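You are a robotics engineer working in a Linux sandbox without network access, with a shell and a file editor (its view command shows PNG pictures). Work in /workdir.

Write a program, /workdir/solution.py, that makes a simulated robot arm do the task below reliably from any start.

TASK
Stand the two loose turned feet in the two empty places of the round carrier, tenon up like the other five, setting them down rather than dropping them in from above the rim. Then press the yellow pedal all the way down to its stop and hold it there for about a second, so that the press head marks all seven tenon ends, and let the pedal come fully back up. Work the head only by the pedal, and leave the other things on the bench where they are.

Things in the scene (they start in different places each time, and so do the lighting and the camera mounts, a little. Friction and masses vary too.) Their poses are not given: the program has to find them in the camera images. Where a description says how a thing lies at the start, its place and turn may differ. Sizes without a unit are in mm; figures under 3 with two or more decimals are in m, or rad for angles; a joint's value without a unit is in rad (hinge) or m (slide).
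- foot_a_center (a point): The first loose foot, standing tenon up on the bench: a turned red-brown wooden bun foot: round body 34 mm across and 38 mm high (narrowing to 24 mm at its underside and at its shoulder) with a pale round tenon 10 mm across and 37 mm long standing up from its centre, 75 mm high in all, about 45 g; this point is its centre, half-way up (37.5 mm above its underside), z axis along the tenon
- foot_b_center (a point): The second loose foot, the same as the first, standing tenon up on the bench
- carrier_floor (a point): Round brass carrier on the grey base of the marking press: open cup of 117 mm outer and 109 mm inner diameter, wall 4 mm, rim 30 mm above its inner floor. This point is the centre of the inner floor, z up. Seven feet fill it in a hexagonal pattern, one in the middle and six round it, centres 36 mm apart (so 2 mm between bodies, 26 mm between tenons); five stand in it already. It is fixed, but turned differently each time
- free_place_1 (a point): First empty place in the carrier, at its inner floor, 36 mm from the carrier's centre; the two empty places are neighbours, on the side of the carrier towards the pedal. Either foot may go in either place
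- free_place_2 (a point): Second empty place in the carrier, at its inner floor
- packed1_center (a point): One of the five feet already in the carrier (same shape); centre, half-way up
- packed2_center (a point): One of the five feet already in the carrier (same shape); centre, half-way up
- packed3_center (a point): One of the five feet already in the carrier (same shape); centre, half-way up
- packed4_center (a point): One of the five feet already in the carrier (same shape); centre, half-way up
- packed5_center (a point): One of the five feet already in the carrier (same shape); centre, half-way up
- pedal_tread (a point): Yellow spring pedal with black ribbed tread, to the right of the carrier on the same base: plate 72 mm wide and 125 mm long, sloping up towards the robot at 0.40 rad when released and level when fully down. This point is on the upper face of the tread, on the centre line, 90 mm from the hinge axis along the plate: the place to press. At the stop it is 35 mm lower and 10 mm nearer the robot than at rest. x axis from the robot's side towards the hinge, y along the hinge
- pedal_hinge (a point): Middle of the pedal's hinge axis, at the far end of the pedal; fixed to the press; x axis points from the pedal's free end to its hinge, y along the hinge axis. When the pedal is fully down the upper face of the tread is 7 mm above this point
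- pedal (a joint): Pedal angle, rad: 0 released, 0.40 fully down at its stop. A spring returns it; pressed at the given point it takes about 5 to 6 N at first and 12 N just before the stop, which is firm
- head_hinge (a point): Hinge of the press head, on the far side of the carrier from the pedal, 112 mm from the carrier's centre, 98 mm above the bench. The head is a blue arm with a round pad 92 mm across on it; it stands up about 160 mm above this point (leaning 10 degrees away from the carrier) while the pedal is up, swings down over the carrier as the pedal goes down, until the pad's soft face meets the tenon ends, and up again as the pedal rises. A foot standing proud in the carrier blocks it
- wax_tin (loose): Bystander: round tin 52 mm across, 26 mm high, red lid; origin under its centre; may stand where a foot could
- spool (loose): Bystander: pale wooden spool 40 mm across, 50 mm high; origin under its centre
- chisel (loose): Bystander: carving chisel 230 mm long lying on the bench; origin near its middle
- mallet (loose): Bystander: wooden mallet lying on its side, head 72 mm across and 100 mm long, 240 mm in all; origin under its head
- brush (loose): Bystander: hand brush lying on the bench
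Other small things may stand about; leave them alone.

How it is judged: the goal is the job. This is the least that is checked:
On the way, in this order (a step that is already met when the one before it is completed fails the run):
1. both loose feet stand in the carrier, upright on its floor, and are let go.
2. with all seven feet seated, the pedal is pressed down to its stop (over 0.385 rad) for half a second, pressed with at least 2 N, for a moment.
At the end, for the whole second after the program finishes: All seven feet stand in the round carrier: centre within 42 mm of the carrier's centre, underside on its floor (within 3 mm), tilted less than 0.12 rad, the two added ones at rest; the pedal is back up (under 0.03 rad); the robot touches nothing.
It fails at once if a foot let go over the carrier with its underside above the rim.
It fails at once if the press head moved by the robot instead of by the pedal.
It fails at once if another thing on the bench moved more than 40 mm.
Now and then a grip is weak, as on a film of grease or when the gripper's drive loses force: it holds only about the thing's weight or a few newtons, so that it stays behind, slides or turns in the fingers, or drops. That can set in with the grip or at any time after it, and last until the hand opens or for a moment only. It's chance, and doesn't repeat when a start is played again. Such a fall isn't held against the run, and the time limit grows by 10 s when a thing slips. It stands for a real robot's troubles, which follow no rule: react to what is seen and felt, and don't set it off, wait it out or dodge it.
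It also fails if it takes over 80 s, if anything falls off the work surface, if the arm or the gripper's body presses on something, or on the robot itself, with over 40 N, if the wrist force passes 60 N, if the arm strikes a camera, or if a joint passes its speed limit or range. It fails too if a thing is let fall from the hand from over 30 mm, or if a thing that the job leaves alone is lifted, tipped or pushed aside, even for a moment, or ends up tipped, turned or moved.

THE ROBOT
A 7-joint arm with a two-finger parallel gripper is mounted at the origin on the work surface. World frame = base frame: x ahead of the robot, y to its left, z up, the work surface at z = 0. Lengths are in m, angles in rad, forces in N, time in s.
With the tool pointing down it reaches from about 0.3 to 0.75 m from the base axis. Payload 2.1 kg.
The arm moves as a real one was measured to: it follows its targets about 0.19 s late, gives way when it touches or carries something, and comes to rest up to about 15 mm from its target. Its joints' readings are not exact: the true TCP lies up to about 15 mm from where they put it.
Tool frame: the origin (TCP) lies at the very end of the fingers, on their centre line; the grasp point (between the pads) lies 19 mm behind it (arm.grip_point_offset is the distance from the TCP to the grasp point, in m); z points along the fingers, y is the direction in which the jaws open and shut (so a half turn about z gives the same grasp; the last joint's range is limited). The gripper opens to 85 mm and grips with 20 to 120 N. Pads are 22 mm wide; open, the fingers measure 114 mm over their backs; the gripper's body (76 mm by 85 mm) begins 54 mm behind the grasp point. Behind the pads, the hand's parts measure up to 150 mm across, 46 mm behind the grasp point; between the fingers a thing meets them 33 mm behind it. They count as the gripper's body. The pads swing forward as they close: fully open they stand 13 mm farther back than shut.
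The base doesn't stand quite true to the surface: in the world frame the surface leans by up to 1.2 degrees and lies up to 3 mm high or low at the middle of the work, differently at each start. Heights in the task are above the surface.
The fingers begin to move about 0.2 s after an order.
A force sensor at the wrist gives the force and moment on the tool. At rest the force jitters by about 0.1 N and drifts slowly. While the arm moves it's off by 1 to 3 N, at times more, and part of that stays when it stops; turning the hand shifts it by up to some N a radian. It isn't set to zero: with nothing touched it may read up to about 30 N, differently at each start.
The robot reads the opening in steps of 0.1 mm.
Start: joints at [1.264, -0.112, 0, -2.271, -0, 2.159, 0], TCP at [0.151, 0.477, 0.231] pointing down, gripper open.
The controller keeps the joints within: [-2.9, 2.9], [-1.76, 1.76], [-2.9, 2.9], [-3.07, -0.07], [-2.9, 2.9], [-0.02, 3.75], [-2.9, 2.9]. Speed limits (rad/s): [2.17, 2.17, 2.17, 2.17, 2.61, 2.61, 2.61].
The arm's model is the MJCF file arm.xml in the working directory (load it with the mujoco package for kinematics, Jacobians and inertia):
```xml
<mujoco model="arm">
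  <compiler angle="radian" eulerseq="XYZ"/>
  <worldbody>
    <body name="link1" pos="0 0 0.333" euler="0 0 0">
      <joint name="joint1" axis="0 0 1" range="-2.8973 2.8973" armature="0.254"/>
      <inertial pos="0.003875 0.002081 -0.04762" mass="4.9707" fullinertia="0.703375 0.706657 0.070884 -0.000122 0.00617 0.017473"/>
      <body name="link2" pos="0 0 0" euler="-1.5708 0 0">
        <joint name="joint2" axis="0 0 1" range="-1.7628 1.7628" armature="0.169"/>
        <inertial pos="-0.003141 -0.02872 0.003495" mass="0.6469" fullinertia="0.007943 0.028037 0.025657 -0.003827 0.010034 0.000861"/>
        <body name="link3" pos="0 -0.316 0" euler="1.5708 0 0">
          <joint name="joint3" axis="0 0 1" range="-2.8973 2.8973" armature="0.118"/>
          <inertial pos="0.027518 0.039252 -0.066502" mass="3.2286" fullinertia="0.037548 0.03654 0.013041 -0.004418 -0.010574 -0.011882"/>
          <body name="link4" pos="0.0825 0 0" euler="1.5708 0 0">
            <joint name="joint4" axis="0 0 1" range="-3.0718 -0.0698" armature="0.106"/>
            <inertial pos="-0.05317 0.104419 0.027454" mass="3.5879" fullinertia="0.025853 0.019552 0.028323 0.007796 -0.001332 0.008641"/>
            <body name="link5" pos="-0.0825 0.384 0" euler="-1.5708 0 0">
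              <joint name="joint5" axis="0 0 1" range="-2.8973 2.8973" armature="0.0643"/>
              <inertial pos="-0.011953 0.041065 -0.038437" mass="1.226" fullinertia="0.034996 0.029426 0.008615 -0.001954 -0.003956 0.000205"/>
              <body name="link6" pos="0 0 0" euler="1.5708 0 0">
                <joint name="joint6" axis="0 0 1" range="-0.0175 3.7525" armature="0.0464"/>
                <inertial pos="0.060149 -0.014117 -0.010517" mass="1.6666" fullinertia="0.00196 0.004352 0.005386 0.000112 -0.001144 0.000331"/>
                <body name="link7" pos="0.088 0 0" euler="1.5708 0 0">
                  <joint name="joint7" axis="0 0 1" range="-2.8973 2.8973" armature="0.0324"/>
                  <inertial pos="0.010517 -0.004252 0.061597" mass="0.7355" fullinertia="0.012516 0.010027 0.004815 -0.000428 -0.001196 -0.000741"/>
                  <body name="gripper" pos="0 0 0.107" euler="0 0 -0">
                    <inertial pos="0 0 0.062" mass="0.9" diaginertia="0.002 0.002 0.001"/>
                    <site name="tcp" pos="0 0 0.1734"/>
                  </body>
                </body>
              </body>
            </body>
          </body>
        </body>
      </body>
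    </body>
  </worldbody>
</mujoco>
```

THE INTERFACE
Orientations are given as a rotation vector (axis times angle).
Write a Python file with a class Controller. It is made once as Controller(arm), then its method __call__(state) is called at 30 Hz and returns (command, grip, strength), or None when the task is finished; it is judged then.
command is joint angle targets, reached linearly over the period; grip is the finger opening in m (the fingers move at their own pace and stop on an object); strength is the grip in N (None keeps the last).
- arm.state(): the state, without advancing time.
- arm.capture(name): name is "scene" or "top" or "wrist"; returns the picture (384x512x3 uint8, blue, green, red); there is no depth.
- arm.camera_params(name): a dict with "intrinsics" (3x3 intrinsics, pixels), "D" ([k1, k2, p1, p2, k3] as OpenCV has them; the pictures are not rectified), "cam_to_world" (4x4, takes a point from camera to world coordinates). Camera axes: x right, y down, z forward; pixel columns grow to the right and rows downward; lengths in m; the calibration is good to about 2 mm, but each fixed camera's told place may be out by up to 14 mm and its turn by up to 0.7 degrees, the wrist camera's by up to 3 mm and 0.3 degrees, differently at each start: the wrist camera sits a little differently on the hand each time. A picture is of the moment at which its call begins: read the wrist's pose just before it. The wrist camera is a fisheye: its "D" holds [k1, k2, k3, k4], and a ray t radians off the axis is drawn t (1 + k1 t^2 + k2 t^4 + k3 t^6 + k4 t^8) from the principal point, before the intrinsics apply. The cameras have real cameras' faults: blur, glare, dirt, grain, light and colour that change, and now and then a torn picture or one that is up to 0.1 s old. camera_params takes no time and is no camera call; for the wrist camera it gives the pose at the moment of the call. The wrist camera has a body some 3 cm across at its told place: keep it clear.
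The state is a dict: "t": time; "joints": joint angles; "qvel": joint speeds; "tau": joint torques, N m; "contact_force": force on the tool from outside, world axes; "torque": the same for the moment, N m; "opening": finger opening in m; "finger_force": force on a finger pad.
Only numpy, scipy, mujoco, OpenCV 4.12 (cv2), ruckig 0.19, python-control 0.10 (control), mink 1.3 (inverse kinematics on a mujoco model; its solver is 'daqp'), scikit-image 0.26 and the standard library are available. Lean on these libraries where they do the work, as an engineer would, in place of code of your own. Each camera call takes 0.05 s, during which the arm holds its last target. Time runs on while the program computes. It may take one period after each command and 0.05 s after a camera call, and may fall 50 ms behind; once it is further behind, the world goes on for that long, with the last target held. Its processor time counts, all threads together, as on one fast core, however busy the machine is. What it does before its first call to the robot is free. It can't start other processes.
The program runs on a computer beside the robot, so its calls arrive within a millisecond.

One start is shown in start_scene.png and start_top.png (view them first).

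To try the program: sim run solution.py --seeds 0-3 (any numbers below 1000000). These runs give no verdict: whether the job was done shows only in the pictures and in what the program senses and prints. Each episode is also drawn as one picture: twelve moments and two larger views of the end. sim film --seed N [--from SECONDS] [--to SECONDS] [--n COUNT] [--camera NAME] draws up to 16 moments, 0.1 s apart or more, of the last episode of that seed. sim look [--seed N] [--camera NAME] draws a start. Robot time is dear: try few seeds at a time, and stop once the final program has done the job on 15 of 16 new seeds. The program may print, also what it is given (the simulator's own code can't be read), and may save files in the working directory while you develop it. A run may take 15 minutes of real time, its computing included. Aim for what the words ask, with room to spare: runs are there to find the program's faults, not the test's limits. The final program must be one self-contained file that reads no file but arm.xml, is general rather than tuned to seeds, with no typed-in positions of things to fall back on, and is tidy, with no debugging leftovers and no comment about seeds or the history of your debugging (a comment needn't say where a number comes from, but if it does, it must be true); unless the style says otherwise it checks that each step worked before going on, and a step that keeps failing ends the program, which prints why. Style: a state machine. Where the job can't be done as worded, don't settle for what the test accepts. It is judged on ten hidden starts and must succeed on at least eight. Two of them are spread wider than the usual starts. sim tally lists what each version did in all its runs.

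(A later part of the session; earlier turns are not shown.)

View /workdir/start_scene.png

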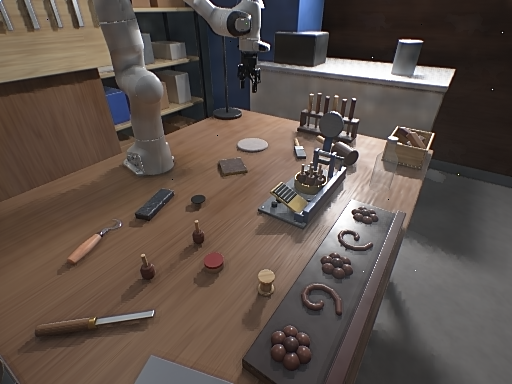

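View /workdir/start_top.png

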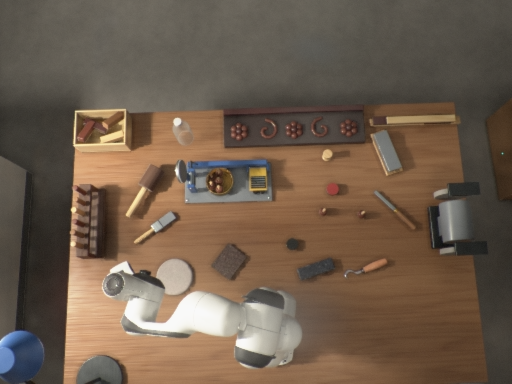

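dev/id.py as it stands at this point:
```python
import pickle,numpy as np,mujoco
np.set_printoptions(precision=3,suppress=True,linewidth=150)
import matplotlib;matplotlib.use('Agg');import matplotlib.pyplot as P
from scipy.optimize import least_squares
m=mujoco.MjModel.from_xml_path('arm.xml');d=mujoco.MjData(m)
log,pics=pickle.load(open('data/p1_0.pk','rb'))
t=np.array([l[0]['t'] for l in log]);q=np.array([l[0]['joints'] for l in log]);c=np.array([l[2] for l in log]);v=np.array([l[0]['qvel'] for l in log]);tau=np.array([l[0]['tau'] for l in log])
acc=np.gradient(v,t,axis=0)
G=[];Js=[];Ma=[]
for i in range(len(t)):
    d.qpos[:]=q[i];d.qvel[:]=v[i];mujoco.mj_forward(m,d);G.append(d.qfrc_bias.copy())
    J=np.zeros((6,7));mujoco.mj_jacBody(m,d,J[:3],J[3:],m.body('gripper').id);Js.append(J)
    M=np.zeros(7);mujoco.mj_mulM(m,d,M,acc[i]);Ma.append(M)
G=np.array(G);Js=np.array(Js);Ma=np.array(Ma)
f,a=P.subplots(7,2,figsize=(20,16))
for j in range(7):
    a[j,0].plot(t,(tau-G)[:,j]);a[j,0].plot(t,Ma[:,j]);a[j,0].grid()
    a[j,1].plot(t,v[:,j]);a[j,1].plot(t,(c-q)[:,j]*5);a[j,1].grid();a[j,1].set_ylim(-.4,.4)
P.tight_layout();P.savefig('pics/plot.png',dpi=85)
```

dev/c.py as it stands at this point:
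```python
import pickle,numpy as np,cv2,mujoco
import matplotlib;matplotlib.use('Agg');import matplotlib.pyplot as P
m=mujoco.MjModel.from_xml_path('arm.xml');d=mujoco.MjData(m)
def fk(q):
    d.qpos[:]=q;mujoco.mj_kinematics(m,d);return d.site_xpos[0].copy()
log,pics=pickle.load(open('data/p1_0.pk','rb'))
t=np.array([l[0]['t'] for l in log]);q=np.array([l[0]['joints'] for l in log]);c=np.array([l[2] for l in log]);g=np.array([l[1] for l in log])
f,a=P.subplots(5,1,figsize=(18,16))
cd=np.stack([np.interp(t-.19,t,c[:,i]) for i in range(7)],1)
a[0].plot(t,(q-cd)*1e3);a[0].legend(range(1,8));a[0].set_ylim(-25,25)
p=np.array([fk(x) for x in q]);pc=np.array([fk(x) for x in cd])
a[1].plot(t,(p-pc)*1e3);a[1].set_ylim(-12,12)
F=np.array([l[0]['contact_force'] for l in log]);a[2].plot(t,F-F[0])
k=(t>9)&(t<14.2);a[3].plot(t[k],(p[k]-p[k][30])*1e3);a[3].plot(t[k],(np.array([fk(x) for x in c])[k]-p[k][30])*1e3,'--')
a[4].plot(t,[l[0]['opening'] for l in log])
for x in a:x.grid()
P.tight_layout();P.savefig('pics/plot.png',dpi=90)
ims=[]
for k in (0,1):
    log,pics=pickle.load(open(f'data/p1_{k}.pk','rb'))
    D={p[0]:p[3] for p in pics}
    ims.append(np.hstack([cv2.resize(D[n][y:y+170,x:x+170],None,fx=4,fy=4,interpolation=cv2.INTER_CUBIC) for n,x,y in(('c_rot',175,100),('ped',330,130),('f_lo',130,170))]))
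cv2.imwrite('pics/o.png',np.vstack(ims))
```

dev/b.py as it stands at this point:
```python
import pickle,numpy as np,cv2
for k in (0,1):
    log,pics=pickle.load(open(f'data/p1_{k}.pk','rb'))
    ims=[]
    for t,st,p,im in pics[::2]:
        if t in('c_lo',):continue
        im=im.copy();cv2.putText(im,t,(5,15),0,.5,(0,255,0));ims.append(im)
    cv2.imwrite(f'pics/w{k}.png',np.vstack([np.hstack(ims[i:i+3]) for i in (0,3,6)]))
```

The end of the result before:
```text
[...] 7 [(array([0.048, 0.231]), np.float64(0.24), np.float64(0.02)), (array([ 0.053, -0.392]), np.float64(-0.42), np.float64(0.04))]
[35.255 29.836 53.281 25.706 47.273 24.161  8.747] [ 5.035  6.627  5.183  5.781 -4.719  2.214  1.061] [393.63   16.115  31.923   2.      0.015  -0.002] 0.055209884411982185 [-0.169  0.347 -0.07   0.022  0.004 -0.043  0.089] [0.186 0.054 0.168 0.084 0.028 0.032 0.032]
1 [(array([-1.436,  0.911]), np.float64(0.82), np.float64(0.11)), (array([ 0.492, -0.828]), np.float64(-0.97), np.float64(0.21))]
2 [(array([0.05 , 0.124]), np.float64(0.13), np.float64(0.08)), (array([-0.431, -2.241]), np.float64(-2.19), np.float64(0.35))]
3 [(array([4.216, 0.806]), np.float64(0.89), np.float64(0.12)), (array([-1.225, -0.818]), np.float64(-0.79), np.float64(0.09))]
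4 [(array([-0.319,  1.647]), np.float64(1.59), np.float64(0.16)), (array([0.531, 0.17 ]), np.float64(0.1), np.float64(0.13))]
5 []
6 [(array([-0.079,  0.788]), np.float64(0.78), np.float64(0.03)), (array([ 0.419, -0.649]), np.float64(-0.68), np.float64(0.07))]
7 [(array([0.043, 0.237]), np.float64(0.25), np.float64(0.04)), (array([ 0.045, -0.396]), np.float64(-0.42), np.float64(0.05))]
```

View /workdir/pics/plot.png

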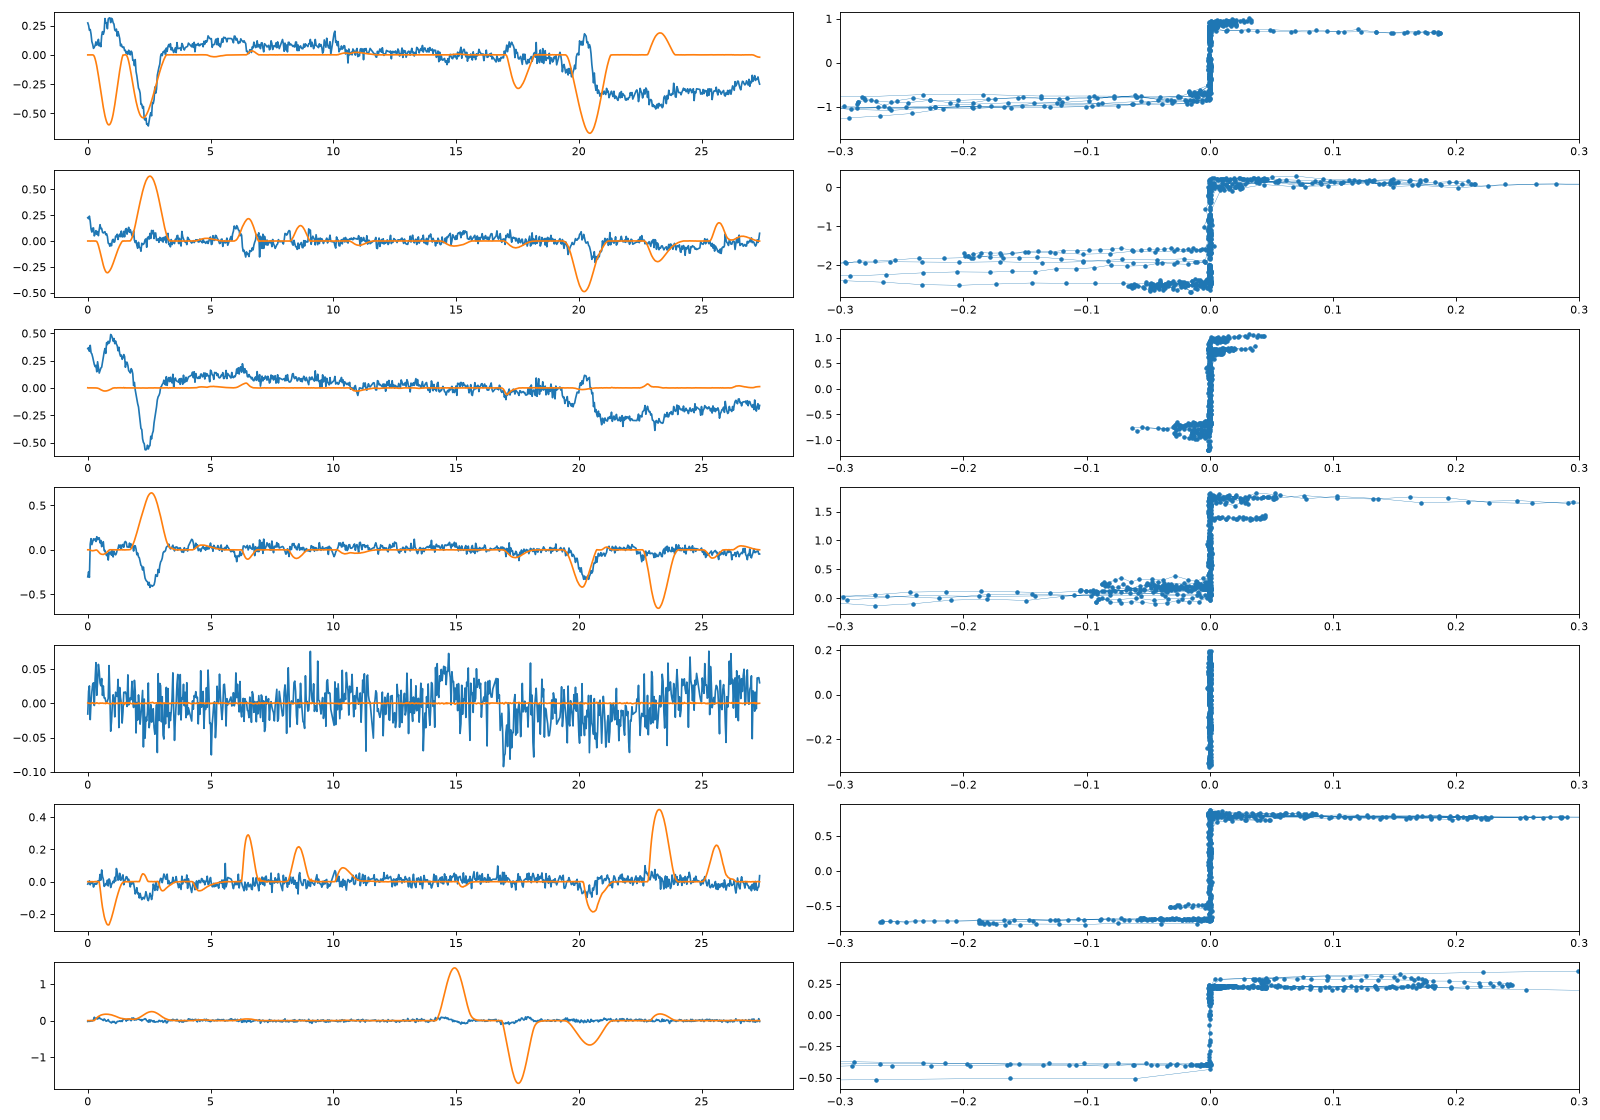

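```bash
cd /workdir; cat > dev/part_servo.py <<'E'
class Servo:
    """Tracks a tool pose, offsetting the joint targets for the arm's lag and friction."""

    # The arm's own impedance law and dry friction, fitted to its logged torques.
    JOINT_K = np.array([36, 29, 52, 26, 35, 25, 10.0])
    JOINT_D = np.array([5.2, 6.5, 6.0, 6.0, 3.0, 2.4, 1.2])
    FLANGE_K = np.repeat([395.0, 15.0], 3)
    FLANGE_D = np.repeat([35.0, 2.0], 3)
    FRICTION = np.array([0.85, 1.1, 0.8, 0.77, 0.5, 0.72, 0.32])
    FRICTION_BIAS = np.array([0, -1.0, 0, 0.87, 0, 0.04, -0.08])
    DELAY_TICKS = 3
    POSITIONING = [0, 1, 3]
    DEADBAND = np.array([0.3, 0.3, 4, 0.4, 4, 3, 5]) * 1e-3

    def __init__(self):
        self.model = mujoco.MjModel.from_xml_path("arm.xml")
        self.data = mujoco.MjData(self.model)
        self.limits = self.model.jnt_range + [0.03, -0.03]
        self.history = None
        self.integral = np.zeros(7)
        self.soft = False

    def forward(self, q):
        self.data.qpos[:] = q
        mujoco.mj_kinematics(self.model, self.data)
        mujoco.mj_comPos(self.model, self.data)
        return self.data.site_xpos[0].copy(), self.data.site_xmat[0].reshape(3, 3).copy()

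    def inverse(self, pos, rot, q, steps=4):
        """Joint angles for a pose, with the elbow's swivel joint kept at zero."""
        q = q.copy()
        jac = np.zeros((7, 7))
        jac[6, 2] = 1
        for _ in range(steps):
            p, r = self.forward(q)
            mujoco.mj_jacSite(self.model, self.data, jac[:3], jac[3:6], 0)
            err = np.r_[pos - p, Rotation.from_matrix(rot @ r.T).as_rotvec(), -q[2]]
            step = np.linalg.solve(jac.T @ jac + 1e-4 * np.eye(7), jac.T @ err)
            q = np.clip(q + np.clip(step, -0.3, 0.3), *self.limits.T)
        return q

    def command(self, state, pos, rot):
        """Joint targets for this period. In soft mode the arm is left to give way."""
        q, qvel = state["joints"], state["qvel"]
        if self.history is None:
            self.history = [q.copy()] * (self.DELAY_TICKS + 2)
        self.history = [self.inverse(pos, rot, self.history[0])] + self.history[:-1]
        ref = self.history
        vel = (ref[0] - ref[2]) / (2 * DT)
        acc = (ref[0] - 2 * ref[1] + ref[2]) / DT**2
        due = self.DELAY_TICKS + 1
        err = ref[due] - q + 0.08 * ((ref[due - 1] - ref[due]) / DT - qvel)

        self.forward(q)
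        tcp_jac, jac = np.zeros((3, 7)), np.zeros((6, 7))
        mujoco.mj_jacSite(self.model, self.data, tcp_jac, None, 0)
        mujoco.mj_jacBody(self.model, self.data, jac[:3], jac[3:], self.model.nbody - 1)
        mujoco.mj_crb(self.model, self.data)
        inertial = np.zeros(7)
        mujoco.mj_mulM(self.model, self.data, inertial, np.clip(acc, -6, 6))
        stiffness = np.diag(self.JOINT_K) + jac.T * self.FLANGE_K @ jac
        damping = np.diag(self.JOINT_D) + jac.T * self.FLANGE_D @ jac

        # Three joints take up the position error that the sticking of the others leaves.
        err[self.POSITIONING] = np.linalg.solve(tcp_jac[:, self.POSITIONING], tcp_jac @ err)
        err -= np.clip(err, -self.DEADBAND, self.DEADBAND)
        if self.soft:
            err[:] = 0
        gain = np.diag(stiffness)
        self.integral += DT * (P['ki'] * gain * np.clip(err, -P['ic'], P['ic']))
        self.integral = np.clip(self.integral, -P['il'] * self.FRICTION, P['il'] * self.FRICTION)
        push = np.clip(vel / P['v0'] + err / (P['e0']*np.array([1,1,3,1.3,3,3,3])), -1, 1)
        torque = (inertial + damping @ vel + self.FRICTION_BIAS + P['f'] * self.FRICTION * push
                  + self.integral + P['kp']*stiffness@np.clip(err,-.01,.01))
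        return np.clip(ref[1] + np.linalg.solve(stiffness, torque), *self.limits.T)
E
cat > dev/ls.py <<'E'
import numpy as np,mujoco,sys
from scipy.spatial.transform import Rotation
np.set_printoptions(precision=2,suppress=True,linewidth=170)
DT=1/30
P=dict(ki=3,ic=.002,il=.6,v0=.008,e0=.002,f=.9,kp=0.3)
exec(open('dev/part_servo.py').read())
def down(yaw):
    c,s=np.cos(yaw),np.sin(yaw); return np.array([[c,s,0],[s,-c,0],[0,0,-1.]])
def run(seed,plot=False):
    rng=np.random.default_rng(seed)
    m=mujoco.MjModel.from_xml_path('arm.xml');m.opt.timestep=1/600;m.opt.gravity[:]=0;m.opt.noslip_iterations=0;d=mujoco.MjData(m)
    m.dof_frictionloss[:]=Servo.FRICTION*rng.uniform(.78,1.25,7);m.dof_solref[:]=[.004,1];m.dof_solimp[:,:2]=.9999
    b=Servo.FRICTION_BIAS+Servo.FRICTION*rng.uniform(-.2,.2,7)
    d.qpos[:]=[1.264,-.112,0,-2.271,0,2.159,0];S=Servo();p,R=S.forward(d.qpos);yaw=np.arctan2(R[1,0],R[0,0])
    buf=[d.qpos.copy()]*38;last=d.qpos.copy();J=np.zeros((6,7));L=[];res=[];hist=[p]*4
    for tg,y,T,W in [([.35,.3,.25],.6,1.4,0),([.6,.2,.17],0,1.4,1),([.57,.17,.15],0,.7,.8),([.57,.17,.11],0,.8,.6),([.572,.168,.11],0,.3,.7),([.572,.168,.065],0,1.8,.5),([.57,.17,.17],0,.8,0),([.45,-.3,.15],-.3,1.8,.8),([.39,-.31,.10],-.3,.8,.6),([.39,-.31,.05],-.3,1,.6)]:
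        p0,y0=p,yaw;n=int(T*30);mx=0
        for i in range(1,n+int(W*30)+1):
            u=min(i/n,1);u=u**3*(10-15*u+6*u*u);p=p0+(np.array(tg)-p0)*u;yaw=y0+(y-y0)*u
            c=S.command(dict(joints=d.qpos.copy(),qvel=d.qvel+rng.normal(0,7e-4,7)),p,down(yaw))
            hist=[p]+hist[:4];e=S.forward(d.qpos)[0]-hist[4];L.append(np.r_[e*1e3,(S.history[4]-d.qpos)*1e3]);mx=max(mx,np.hypot(*e[:2]))
            for k in range(20):
                buf=[last+(c-last)*(k+1)/20]+buf[:-1]
                mujoco.mj_step1(m,d);mujoco.mj_jacBody(m,d,J[:3],J[3:],m.nbody-1);e_=buf[-1]-d.qpos
                d.qfrc_applied[:]=S.JOINT_K*e_-S.JOINT_D*d.qvel+J.T@(S.FLANGE_K*(J@e_)-S.FLANGE_D*(J@d.qvel))-b+d.qfrc_bias
                mujoco.mj_step2(m,d)
            last=c
        if W:res.append([np.linalg.norm(e)*1e3,mx*1e3,np.linalg.norm(np.ptp(np.array(L[-6:])[:,:3],axis=0))])
    return np.array(res),np.array(L)
if __name__=='__main__':
    P0=dict(P)
    for ch in eval(sys.argv[1]):
        P.update(P0);P.update(ch);r=np.array([run(s)[0] for s in range(4)])
        print(ch,'end',r[...,0].mean().round(2),r[...,0].max().round(2),'lat',r[...,1].mean(0),'still',r[...,2].mean().round(2))
    import matplotlib;matplotlib.use('Agg');import matplotlib.pyplot as pl
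    f,a=pl.subplots(4,1,figsize=(16,11))
    for s in(0,1):
        L=run(s)[1];t=np.arange(len(L))/30;a[2*s].plot(t,L[:,:3]);a[2*s+1].plot(t,L[:,3:]);a[2*s].grid();a[2*s].set_ylim(-5,5)
    pl.tight_layout();pl.savefig('pics/plot.png',dpi=80)
E
time python dev/ls.py "[dict(ki=0),dict(ki=6),dict(e0=.001),dict(e0=.004),dict(f=.75),dict(f=1.05),dict(kp=0),dict(kp=.8),dict(v0=.02),dict(v0=.004),dict(ic=.005),{}]"
```

View /workdir/pics/plot.png

```text
{'ki': 0} end 0.89 1.8 lat [1.65 1.43 1.01 1.06 1.1  2.73 1.37 0.99] still 0.0
{'ki': 6} end 0.57 0.86 lat [2.25 2.05 1.48 1.88 1.1  2.91 2.22 1.37] still 0.1
{'e0': 0.001} end 0.56 0.97 lat [2.03 2.08 0.9  0.83 0.64 2.53 2.24 0.99] still 0.11
{'e0': 0.004} end 0.81 1.28 lat [2.03 2.12 1.94 1.46 1.32 2.58 2.83 1.6 ] still 0.1
{'f': 0.75} end 0.71 1.01 lat [2.1  1.77 1.7  1.13 1.14 2.63 2.43 1.34] still 0.15
{'f': 1.05} end 0.66 1.11 lat [1.93 1.99 1.25 1.56 0.88 2.54 2.62 0.76] still 0.06
{'kp': 0} end 0.64 1.0 lat [2.31 2.47 1.67 0.77 0.74 3.07 3.09 1.48] still 0.1
{'kp': 0.8} end 0.65 1.08 lat [1.72 1.79 1.39 0.92 0.84 2.16 1.85 1.06] still 0.05
{'v0': 0.02} end 0.7 0.96 lat [1.95 1.91 1.39 0.88 1.01 2.6  2.42 1.3 ] still 0.07
{'v0': 0.004} end 0.68 1.2 lat [2.05 2.11 1.57 1.23 1.36 2.6  2.58 1.47] still 0.08
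{'ic': 0.005} end 0.71 1.21 lat [2.08 2.05 1.47 1.21 0.98 2.61 1.92 1.14] still 0.07
{} end 0.69 1.18 lat [2.03 2.09 1.48 1.08 1.01 2.57 2.57 1.26] still 0.07

real	0m28.690s
user	0m29.077s
sys	0m0.140s
```

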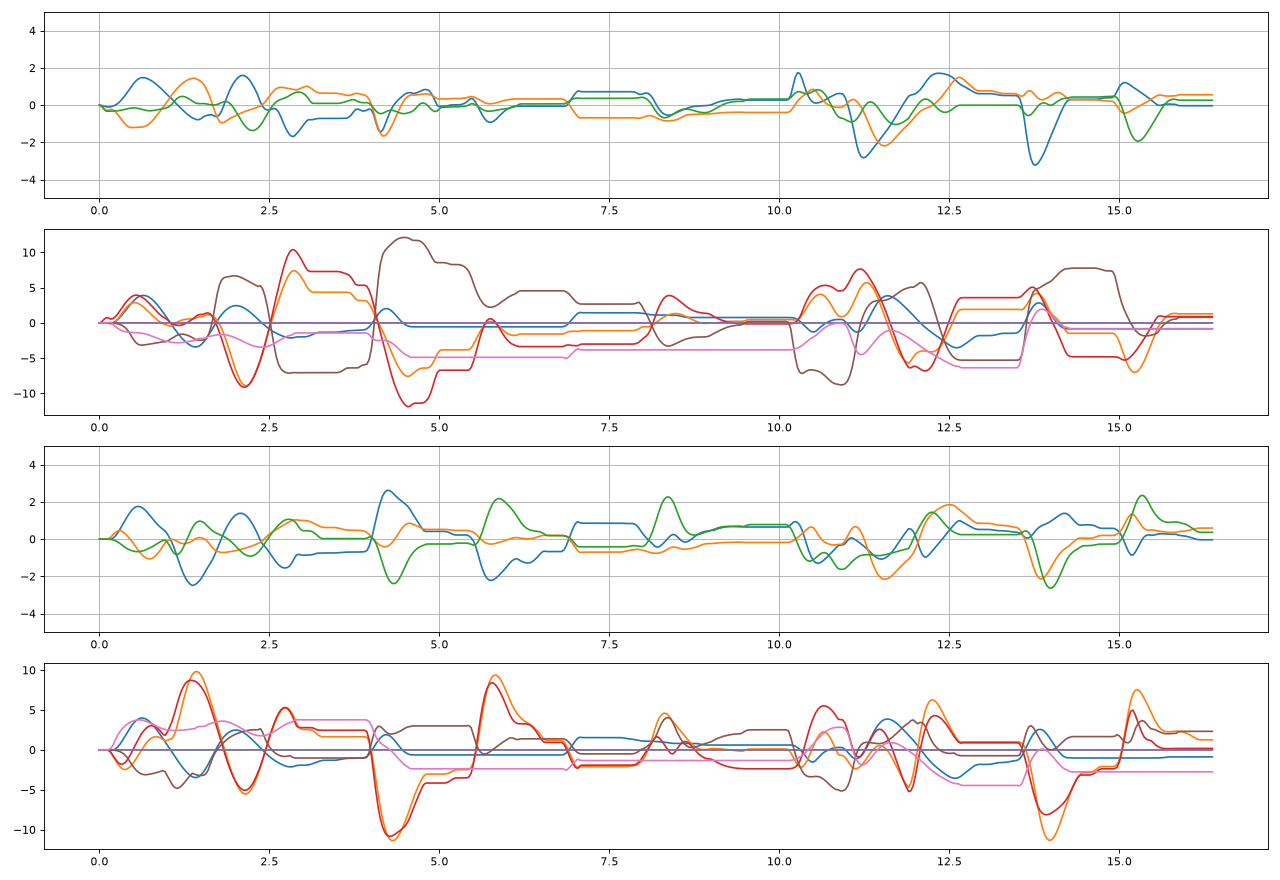

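```bash
cd /workdir; cat > dev/part_vision.py <<'E'
def turn(yaw):
    return Rotation.from_rotvec([0, 0, yaw]).as_matrix()


def lean(tilt):
    """Rotation that tips the z axis towards x and y by the two given angles."""
    return Rotation.from_rotvec([-tilt[1], tilt[0], 0]).as_matrix()


def lathe(profile, count=32):
    """Vertices of a solid of revolution given as (radius, height) pairs in mm."""
    angle = np.linspace(0, 2 * np.pi, count, endpoint=False)
    return MM * np.vstack([np.c_[r * np.cos(angle), r * np.sin(angle), np.full(count, h)]
                           for r, h in profile])


def box(xs, ys, zs):
    return MM * np.array(list(itertools.product(xs, ys, zs)), float)


BODY = lathe([(12, 0), (15.2, 5), (17, 12), (17, 24), (15.4, 32), (12, 38)])
TENON = lathe([(5, 38), (5, 75)], 16)
CUP = lathe([(58.5, -3), (58.5, 30)], 64)
CUP_MOUTH = lathe([(54.5, 30)], 64)


class View:
    """A picture with its camera model and the filtered images that the fits use."""

    def __init__(self, image, params, fisheye, hand=None):
        self.image = image
        self.fisheye = fisheye
        self.focal = np.diag(params["intrinsics"])[:2]
        self.centre = params["intrinsics"][:2, 2]
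        self.k1 = params["D"][0]
        self.rot = params["cam_to_world"][:3, :3]
        self.pos = params["cam_to_world"][:3, 3]
        self.hidden = np.zeros(image.shape[:2], np.uint8)
        for part in hand or []:
            self.paint(self.hidden, part, 1)

        smooth = cv2.GaussianBlur(image.astype(np.float32), (0, 0), 0.9)
        b, g, r = cv2.split(np.log(smooth + 12))
        self.light = (b + 2 * g + r) / 4
        self.red = r + b - 2 * g
        self.blue = b - (r + g) / 2
        self.colour = cv2.merge([self.light, 1.2 * (r - g), 0.7 * (g - b)])

    def flat(self, points):
        local = (points - self.pos) @ self.rot
        return local[..., :2] / np.maximum(local[..., 2:], 1e-3)

    def project(self, points):
        flat = self.flat(points)
        radius = np.linalg.norm(flat, axis=-1, keepdims=True) + 1e-9
        bent = np.arctan(radius) if self.fisheye else radius
        return flat * (bent * (1 + self.k1 * bent**2) / radius) * self.focal + self.centre

    def paint(self, canvas, vertices, value):
        hull = cv2.convexHull(np.round(self.project(vertices)).astype(np.int32))
        cv2.fillConvexPoly(canvas, hull, value)

    @staticmethod
    def sample(image, pixels, outside=0, method=cv2.INTER_LINEAR):
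        grid = np.asarray(pixels, np.float32)
        values = cv2.remap(image, grid.reshape(len(grid), -1, 2), None, method,
                           borderValue=(outside,) * 4)
        return values.reshape(grid.shape[:-1] + image.shape[2:])

    def sees(self, pixels):
        return self.sample(self.hidden, pixels, 1, cv2.INTER_NEAREST) == 0

    def outline(self, parts, spacing=3.0):
        """Visible outline samples of convex parts, which are listed from back to front.

        Returns the weights that make the samples of the stacked vertices, the outward
        normals in the picture and the part of each sample.
        """
        owner = np.zeros(self.hidden.shape, np.uint8)
        first, second, share, labels, base = [], [], [], [], 0
        for label, part in enumerate(parts):
            self.paint(owner, part, label)
            flat = (self.flat(part) * self.focal).astype(np.float32)
            hull = cv2.convexHull(flat, returnPoints=False).ravel()
            hull = np.r_[hull, hull[0]]
            arc = np.r_[0, np.cumsum(np.linalg.norm(np.diff(flat[hull], axis=0), axis=1))]
            count = int(np.clip(arc[-1] / spacing, 12, 160))
            place = np.interp((np.arange(count) + 0.5) * arc[-1] / count, arc, range(len(arc)))
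            edge = place.astype(int)
            first.append(base + hull[edge])
            second.append(base + hull[edge + 1])
            share.append(place - edge)
            labels.append(np.full(count, label))
            base += len(part)
        first, second, share, labels = map(np.concatenate, (first, second, share, labels))
        vertices = np.vstack(parts)
        points = vertices[first] + share[:, None] * (vertices[second] - vertices[first])
        pixels = self.project(points)
        tangent = self.project(points + 0.01 * (vertices[second] - vertices[first])) - pixels
        normals = tangent[:, ::-1] * [1, -1] / np.linalg.norm(tangent, axis=1, keepdims=True)
        keep = self.sees(pixels + 3 * normals) & self.sees(pixels - 3 * normals)
        for side in (-1.5, 1.5):
            keep &= self.sample(owner, pixels + side * normals, 0, cv2.INTER_NEAREST) <= labels
        first, second, share = first[keep], second[keep], share[keep, None]

        def locate(shape):
            stacked = np.vstack(shape)
            return self.project(stacked[first] * (1 - share) + stacked[second] * share)

        return locate, normals[keep], labels[keep]

    def edge_strength(self, pixels, normals):
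        """Change of colour across an outline, less the change along it."""
        def change(step):
            diff = self.sample(self.colour, pixels + step) - self.sample(self.colour, pixels - step)
            return np.sqrt((diff * diff).sum(-1))
        inside = self.sees(pixels + normals) & self.sees(pixels - normals)
        return inside * np.maximum(change(normals) - 0.7 * change(normals[..., ::-1] * [1, -1]), 0)


def saturate(strength):
    return strength / (strength + 0.08)


def best_shift(view, parts, reach, step, bonus=None):
    """Horizontal shift, within reach, that lays the parts' outline on the most edges."""
    locate, normals, _ = view.outline(parts, 5.0)
    if len(normals) < 10:
        return np.zeros(2), 0.0
    span = np.arange(-reach, reach + step / 2, step)
    shifts = np.array(list(itertools.product(span, span)))
    pixels = locate(parts)
    slopes = [(locate([p + axis * MM for p in parts]) - pixels) / MM for axis in np.eye(3)[:2]]
    moved = pixels + shifts[:, :1, None] * slopes[0] + shifts[:, 1:, None] * slopes[1]
    score = saturate(view.edge_strength(moved, normals)).mean(1)
    if bonus is not None:
        score += bonus(shifts)
    return shifts[score.argmax()], score.max()


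def fit_outline(views, shape, start, spread, reaches=(6, 4, 2.5, 2), prior=None):
    """Fits the parameters of shape(x), a list of convex parts, to the edges in the views.

    Returns the parameters and, for each part, the share of its outline that lies on an edge.
    """
    x, spread = np.array(start, float), np.array(spread, float)
    prior = x.copy() if prior is None else prior
    for reach in reaches:
        parts = shape(x)
        nudged = [shape(x + 0.01 * step) for step in np.diag(spread)]
        offsets = np.arange(-1.5 * reach, 1.5 * reach + 0.1, 0.5)
        slopes, profiles, labels = [], [], []
        for view in views:
            locate, normals, label = view.outline(parts)
            if len(normals) == 0:
                continue
            pixels = locate(parts)
            slopes.append(np.stack([((locate(n) - pixels) * normals).sum(1) / 0.01
                                    for n in nudged], 1))
            across = pixels[:, None] + offsets[:, None] * normals[:, None]
            profiles.append(view.edge_strength(across, normals[:, None]))
            labels.append(label)
        if not slopes:
            return x, np.zeros(len(parts))
        slope, profile, label = np.vstack(slopes), np.vstack(profiles), np.concatenate(labels)
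        left, mid, right = profile[:, :-2], profile[:, 1:-1], profile[:, 2:]
        peak = saturate(mid) ** 2 * ((mid > left) & (mid >= right))
        where = offsets[1:-1] + 0.25 * (right - left) / np.maximum(2 * mid - left - right, 1e-6)
        step = np.zeros(len(x))
        for width in np.linspace(reach, 0.45 * reach, 6):
            miss = where - (slope @ step)[:, None]
            weight = peak * np.exp(-0.5 * (miss / width) ** 2)
            weight /= weight.sum(1, keepdims=True) + 0.1
            pull = slope.T @ (weight * np.where(peak > 0, where, 0)).sum(1)
            normal = slope.T * weight.sum(1) @ slope
            step = np.linalg.solve(normal + 3 * np.eye(len(x)), pull + 3 * (prior - x) / spread)
        x += step * spread
    found = ((peak > 0.05) & (np.abs(miss) < 1.3)).any(1)
    counts = np.bincount(label, minlength=len(parts))
    return x, np.bincount(label, found, len(parts)) / np.maximum(counts, 6)


def foot_parts(base, rot=np.eye(3)):
    return [base + BODY @ rot.T, base + TENON @ rot.T]


def hand_parts(pos, rot, opening):
    """Convex parts that cover the fingers and their linkage as the wrist camera sees them."""
    half, tip = opening / MM / 2, -13 * (opening / 0.085) ** 2.5
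    parts = [box((-20, 20), (-75, 75), (-72, -90))]
    for side in (-1, 1):
        parts.append(box((-12, 12), side * (half + np.array([-0.5, 16])), (tip + 1, tip - 40)))
        parts.append(np.vstack([box((-19, 19), side * (half + np.array([0, 24])), [tip - 32]),
                                box((-21, 21), side * np.array([4, 72]), [-75])]))
    return [pos + part @ rot.T for part in parts]
E
cat > dev/lib.py <<'E'
import itertools,pickle,time,glob,sys
import numpy as np,cv2,mujoco
from scipy.spatial.transform import Rotation
np.set_printoptions(precision=2,suppress=True,linewidth=170)
DT=1/30;MM=1e-3
exec(open('dev/part_servo.py').read());exec(open('dev/part_vision.py').read())
S=Servo()
def mk(pic):
    tag,st,p,im=pic
    return View(im,p,True,hand_parts(*S.forward(st['joints']),st['opening']))
def draw(v,parts,size=200,z=3,mask=True):
    im=cv2.resize(v.image,None,fx=z,fy=z,interpolation=cv2.INTER_CUBIC)
    if im.mean()<90: im=cv2.convertScaleAbs(im,alpha=1.7)
    loc,n,l=v.outline(parts);px=loc(parts) if len(n) else []
    for p in px: cv2.circle(im,tuple(np.round((p+.5)*z-.5).astype(int)),1,(0,255,0),-1)
    if mask: cv2.drawContours(im,cv2.findContours(cv2.resize(v.hidden,None,fx=z,fy=z),0,1)[0],-1,(255,128,0),1)
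    c=v.project(np.vstack(parts).mean(0))*z
    return cv2.getRectSubPix(im,(size*z,size*z),tuple(np.round(c)))
def sheet(ims,n,fn='pics/o.png'):
    ims=list(ims)+[0*ims[0]]*(-len(ims)%n)
    cv2.imwrite(fn,np.vstack([np.hstack(ims[i:i+n]) for i in range(0,len(ims),n)]))
E
cat > dev/v1.py <<'E'
exec(open('dev/lib.py').read())
def places(th): return np.array([[0,0,0]]+[[.036*np.cos(th+k*np.pi/3),.036*np.sin(th+k*np.pi/3),0] for k in range(6)])
def shape(x):
    R=lean(x[4:6]);pl=places(x[3])[[0,3,4,5,6]];f=[foot_parts(x[:3]+R@p,R) for p in pl]
    return [x[:3]+CUP@R.T,x[:3]+CUP_MOUTH@R.T]+[a[0] for a in f]+[a[1] for a in f]
ims=[]
for k,c in ((0,[.595,.2]),(1,[.595,.285])):
    log,pics=pickle.load(open(f'data/p1_{k}.pk','rb'));x=None
    for pic in pics[:14]:
        t=time.process_time();v=mk(pic)
        if x is None:
            x=np.r_[c,.014,0,0,0];s,sc=best_shift(v,shape(x)[:2],.035,.0015);x[:2]+=s;print(s,sc)
            ths=np.arange(0,6.28,.05);x[3]=ths[np.argmax([v.sample(v.red,v.project(x[:3]+places(t)[3:,None]+lathe([(11,30)],12))).mean() for t in ths])]
        x,q=fit_outline([v],shape,np.r_[x[:4],0,0],[.005,.005,.008,.1,.02,.02])
        print(pic[0],x*[1e3,1e3,1e3,57,57,57],q,round(time.process_time()-t,3))
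        if pic is pics[2] or pic is pics[4] or pic is pics[10] or pic is pics[12]: ims.append(draw(v,shape(x),170))
sheet(ims,4)
E
python dev/v1.py
```

View /workdir/pics/o.png

```text
[ 0.03 -0.01] 0.55839866
c_hi [621.69 189.18  29.22 241.01  -1.3   -0.03] [0.75 0.86 0.82 0.81 0.75 0.69 0.9  0.88 0.89 0.79 0.82 1.  ] 0.121
c_hi [621.49 189.07  29.53 241.02  -1.2    0.05] [0.74 0.85 0.82 0.78 0.71 0.7  0.84 0.88 0.89 0.89 0.82 1.  ] 0.039
c_hi2 [621.66 188.87  29.17 241.18  -1.05   0.16] [0.76 0.81 0.76 0.9  0.67 0.7  0.77 1.   0.78 0.89 0.88 1.  ] 0.037
c_hi2 [621.79 188.88  29.11 241.17  -1.13   0.15] [0.77 0.83 0.79 0.95 0.61 0.67 0.72 1.   0.78 0.89 0.88 0.87] 0.041
c_mid [619.63 190.93  29.44 241.86  -1.43  -0.13] [0.7  0.8  0.84 0.   0.6  0.8  0.84 0.92 0.   0.92 0.96 1.  ] 0.04
c_mid [619.58 190.96  29.54 241.88  -1.39  -0.15] [0.65 0.81 0.74 0.   0.65 0.85 0.84 1.   0.   0.92 0.96 1.  ] 0.037
c_lo [617.92 191.9   29.16 242.15  -1.38  -0.04] [0.61 0.78 0.78 0.   0.44 0.69 0.81 0.   0.   0.   0.88 0.97] 0.041
c_lo [617.86 192.04  29.62 242.29  -1.44  -0.16] [0.6  0.77 0.71 0.   0.44 0.71 0.81 0.   0.   0.   0.91 1.  ] 0.035
c_lo2 [617.71 192.11  29.22 242.15  -1.19   0.04] [0.58 0.76 0.75 0.   0.5  0.74 0.63 0.   0.   0.   0.88 1.  ] 0.04
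c_lo2 [617.73 192.19  29.53 242.2   -1.3   -0.04] [0.6  0.74 0.73 0.   0.5  0.77 0.72 0.   0.   0.   0.88 0.93] 0.036
c_rot [618.81 189.35  30.66 241.59  -1.32  -0.72] [0.52 0.73 0.67 0.68 0.88 0.83 0.98 0.93 0.87 0.88 0.61 0.82] 0.052
c_rot [618.85 189.32  30.68 241.65  -1.34  -0.71] [0.53 0.74 0.64 0.7  0.83 0.89 0.93 0.89 0.93 0.88 0.57 0.79] 0.047
ped [615.6  188.82  29.52 242.03  -1.47   1.02] [0.67 0.99 1.   0.7  0.46 0.7  0.8  0.81 0.55 0.56 0.33 0.9 ] 0.042
ped [615.59 188.83  29.47 242.    -1.41   1.  ] [0.67 0.99 1.   0.7  0.48 0.57 0.78 0.7  0.73 0.56 0.33 0.9 ] 0.044
[ 0.04 -0.03] 0.63412637
c_hi [634.06 255.05  20.86 244.23  -1.3    0.22] [0.83 0.94 0.89 0.85 0.61 0.73 0.9  0.88 1.   0.78 0.88 0.93] 0.114
c_hi [633.99 255.06  20.98 244.35  -1.24   0.21] [0.85 0.95 0.94 0.85 0.65 0.77 0.93 0.88 1.   0.78 0.94 0.93] 0.048
c_hi2 [634.72 254.95  20.46 244.11  -1.87  -0.01] [0.88 0.96 0.88 0.58 0.59 0.81 0.93 0.88 0.83 0.94 0.94 0.8 ] 0.032
c_hi2 [634.62 254.95  20.6  244.09  -1.83  -0.04] [0.86 0.97 0.88 0.5  0.59 0.8  0.97 0.88 0.83 0.94 1.   0.93] 0.038
c_mid [630.83 256.11  22.02 244.23  -0.82  -0.01] [0.84 1.   0.79 0.86 0.79 0.76 0.84 0.93 0.   0.   0.96 0.91] 0.034
c_mid [630.75 256.11  22.09 244.2   -0.75   0.  ] [0.84 1.   0.79 0.43 0.64 0.74 0.84 0.94 0.   0.   0.96 0.91] 0.036
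c_lo [628.83 256.65  21.09 244.2   -0.46   0.26] [0.91 1.   0.93 0.   0.17 0.81 0.71 0.67 0.   0.   0.69 0.97] 0.023
c_lo [628.75 256.65  21.02 244.18  -0.38   0.26] [0.86 1.   1.   0.   0.17 0.83 0.71 0.58 0.   0.   0.81 0.97] 0.022
c_lo2 [628.66 257.03  20.71 243.85  -0.2   -0.18] [0.85 0.98 0.93 0.   0.33 0.62 0.68 0.67 0.   0.   0.64 0.87] 0.023
c_lo2 [628.69 257.06  20.92 243.85  -0.3   -0.18] [0.89 0.96 0.93 0.   0.33 0.69 0.7  0.53 0.   0.   0.64 0.87] 0.024
c_rot [627.59 256.58  23.26 244.74  -0.93  -0.47] [0.84 0.96 0.85 0.76 0.8  0.87 0.79 0.75 0.81 0.93 0.96 0.96] 0.029
c_rot [627.6  256.6   23.29 244.72  -0.94  -0.46] [0.82 0.95 0.85 0.82 0.82 0.89 0.76 0.8  0.81 0.93 0.96 0.93] 0.026
ped [627.08 253.32  21.4  244.68  -1.03   1.07] [0.91 0.9  0.75 0.73 0.79 0.79 0.71 0.97 0.78 0.83 0.93 1.  ] 0.03
ped [627.12 253.33  21.37 244.66  -1.02   1.11] [0.9  0.89 0.81 0.73 0.88 0.79 0.69 0.91 0.78 0.85 0.93 0.97] 0.03
```

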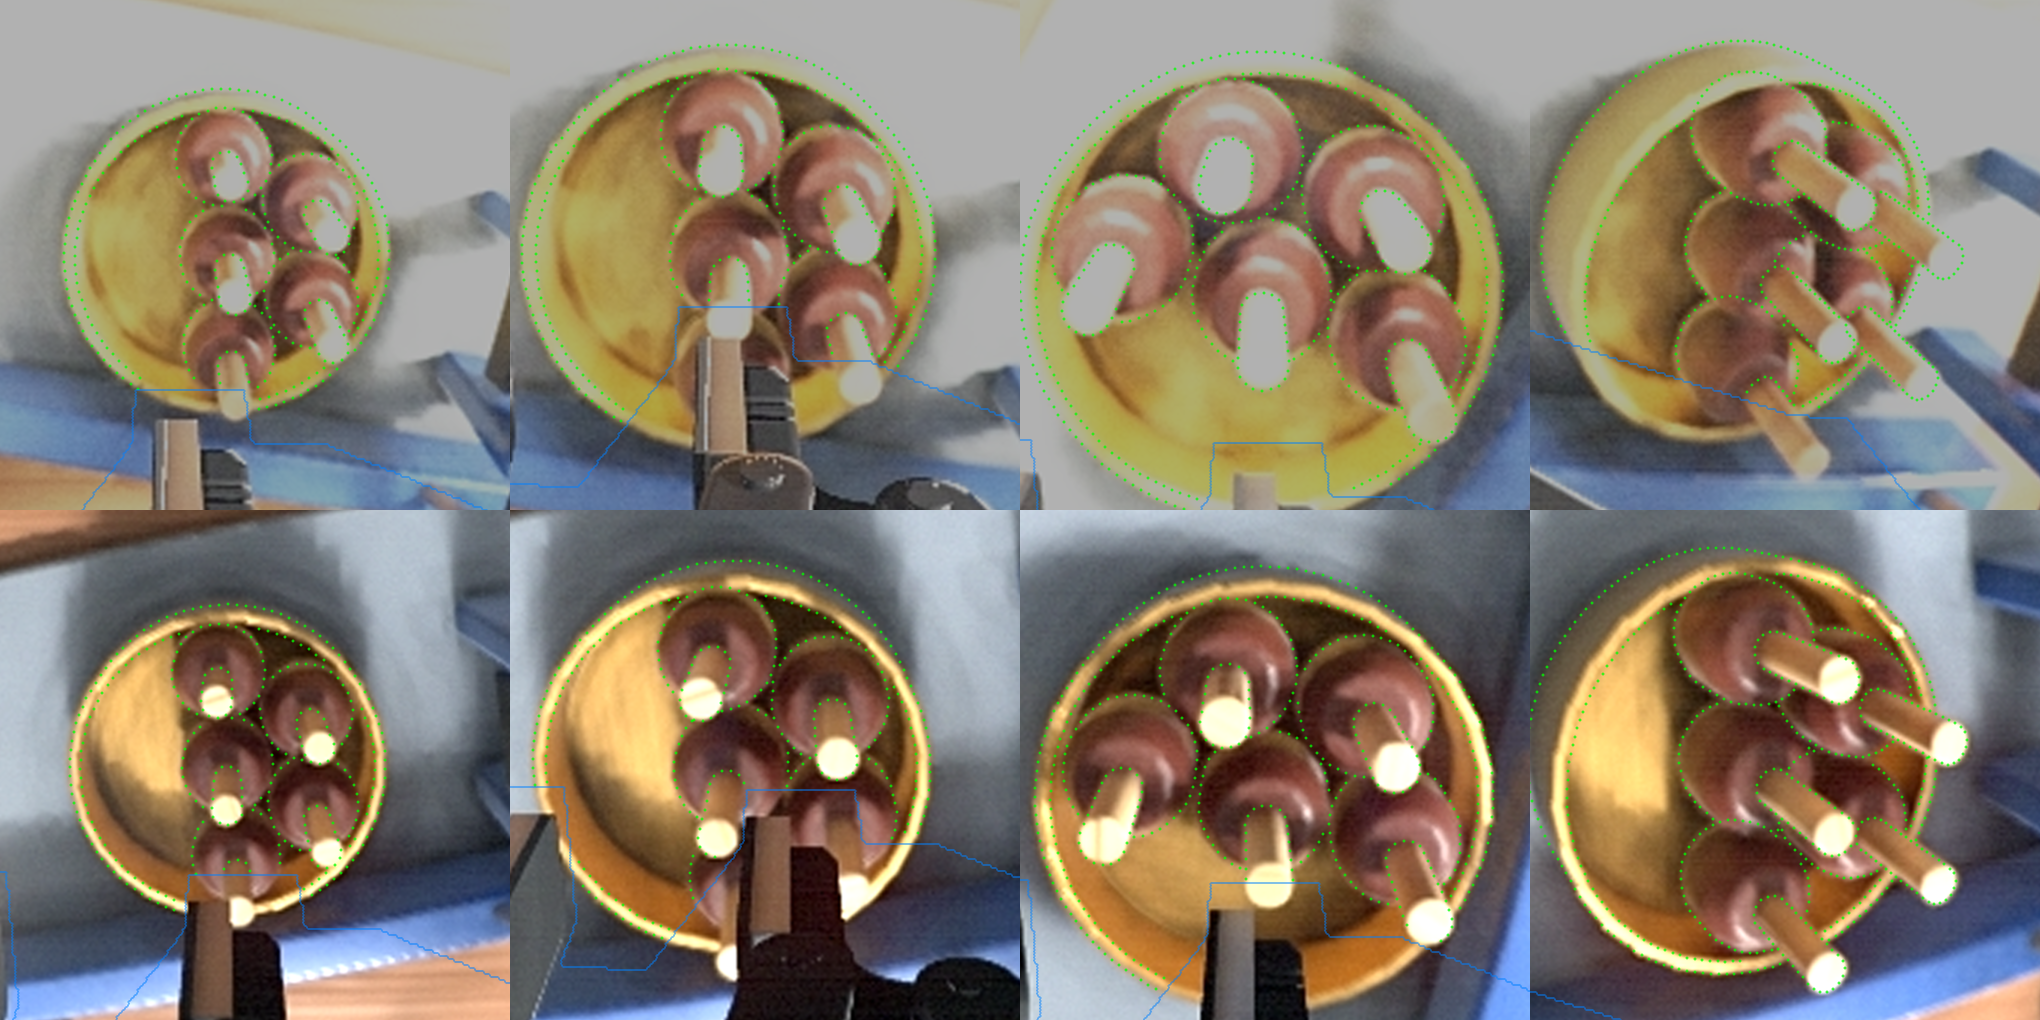

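```bash
cd /workdir; cat > dev/v2.py <<'E'
exec(open('dev/lib.py').read())
ims=[]
for k,c,yaw in ((0,[.6217,.189,.029],-.2),(1,[.6346,.255,.021],.2)):
    log,pics=pickle.load(open(f'data/p1_{k}.pk','rb'))
    for pic,cc in((pics[0],c),(pics[12],[.6156,.1888,.0295] if k==0 else [.627,.2533,.0214])):
        v=mk(pic);cc=np.array(cc)
        def shape(x):
            R=turn(x[3])@Rotation.from_rotvec([0,x[4],0]).as_matrix()
            return [x[:3]+box((-125,0),(-36,36),(-3,4))@R.T]
        x=np.r_[cc+turn(yaw)@[.065,-.165,.01],yaw,.4]
        s,sc=best_shift(v,shape(x),.03,.002);x[:2]+=s
        x,q=fit_outline([v],shape,x,[.01,.01,.01,.1,.01],(8,6,4,3,2))
        print(k,pic[0],(x[:3]-cc)@turn(x[3])*1e3,x[3:],q)
        ims.append(draw(v,shape(x),200))
        if pic is pics[0]:
            X,Y=np.meshgrid(np.arange(.15,-.15,-.0005),np.arange(.2,-.28,-.0005),indexing='ij')
            o=v.sample(v.image,v.project(cc+np.stack([X,Y,0*X-.003],-1)@turn(x[3]).T))
            for i in range(0,960,40):cv2.line(o,(i,0),(i,600),(0,255,0) if i==400 else (90,90,90))
            for i in range(20,600,40):cv2.line(o,(0,i),(960,i),(0,255,0) if i==300 else (90,90,90))
            cv2.imwrite(f'pics/or{k}.png',o)
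sheet(ims,4)
a=cv2.imread('pics/o.png');b=np.hstack([cv2.imread(f'pics/or{k}.png') for k in(0,1)])
cv2.imwrite('pics/o.png',np.vstack([cv2.resize(a,(1920,480)),b]))
E
python dev/v2.py
```

View /workdir/pics/o.png

```text
0 c_hi [  76.99 -174.47  -13.07] [-0.2  0.4] [0.82]
0 ped [  69.  -170.2   17.8] [-0.18  0.4 ] [0.81]
1 c_hi [  56.31 -182.05  -14.52] [0.24 0.4 ] [0.7]
1 ped [  73.57 -165.88    1.28] [0.19 0.4 ] [0.9]
```

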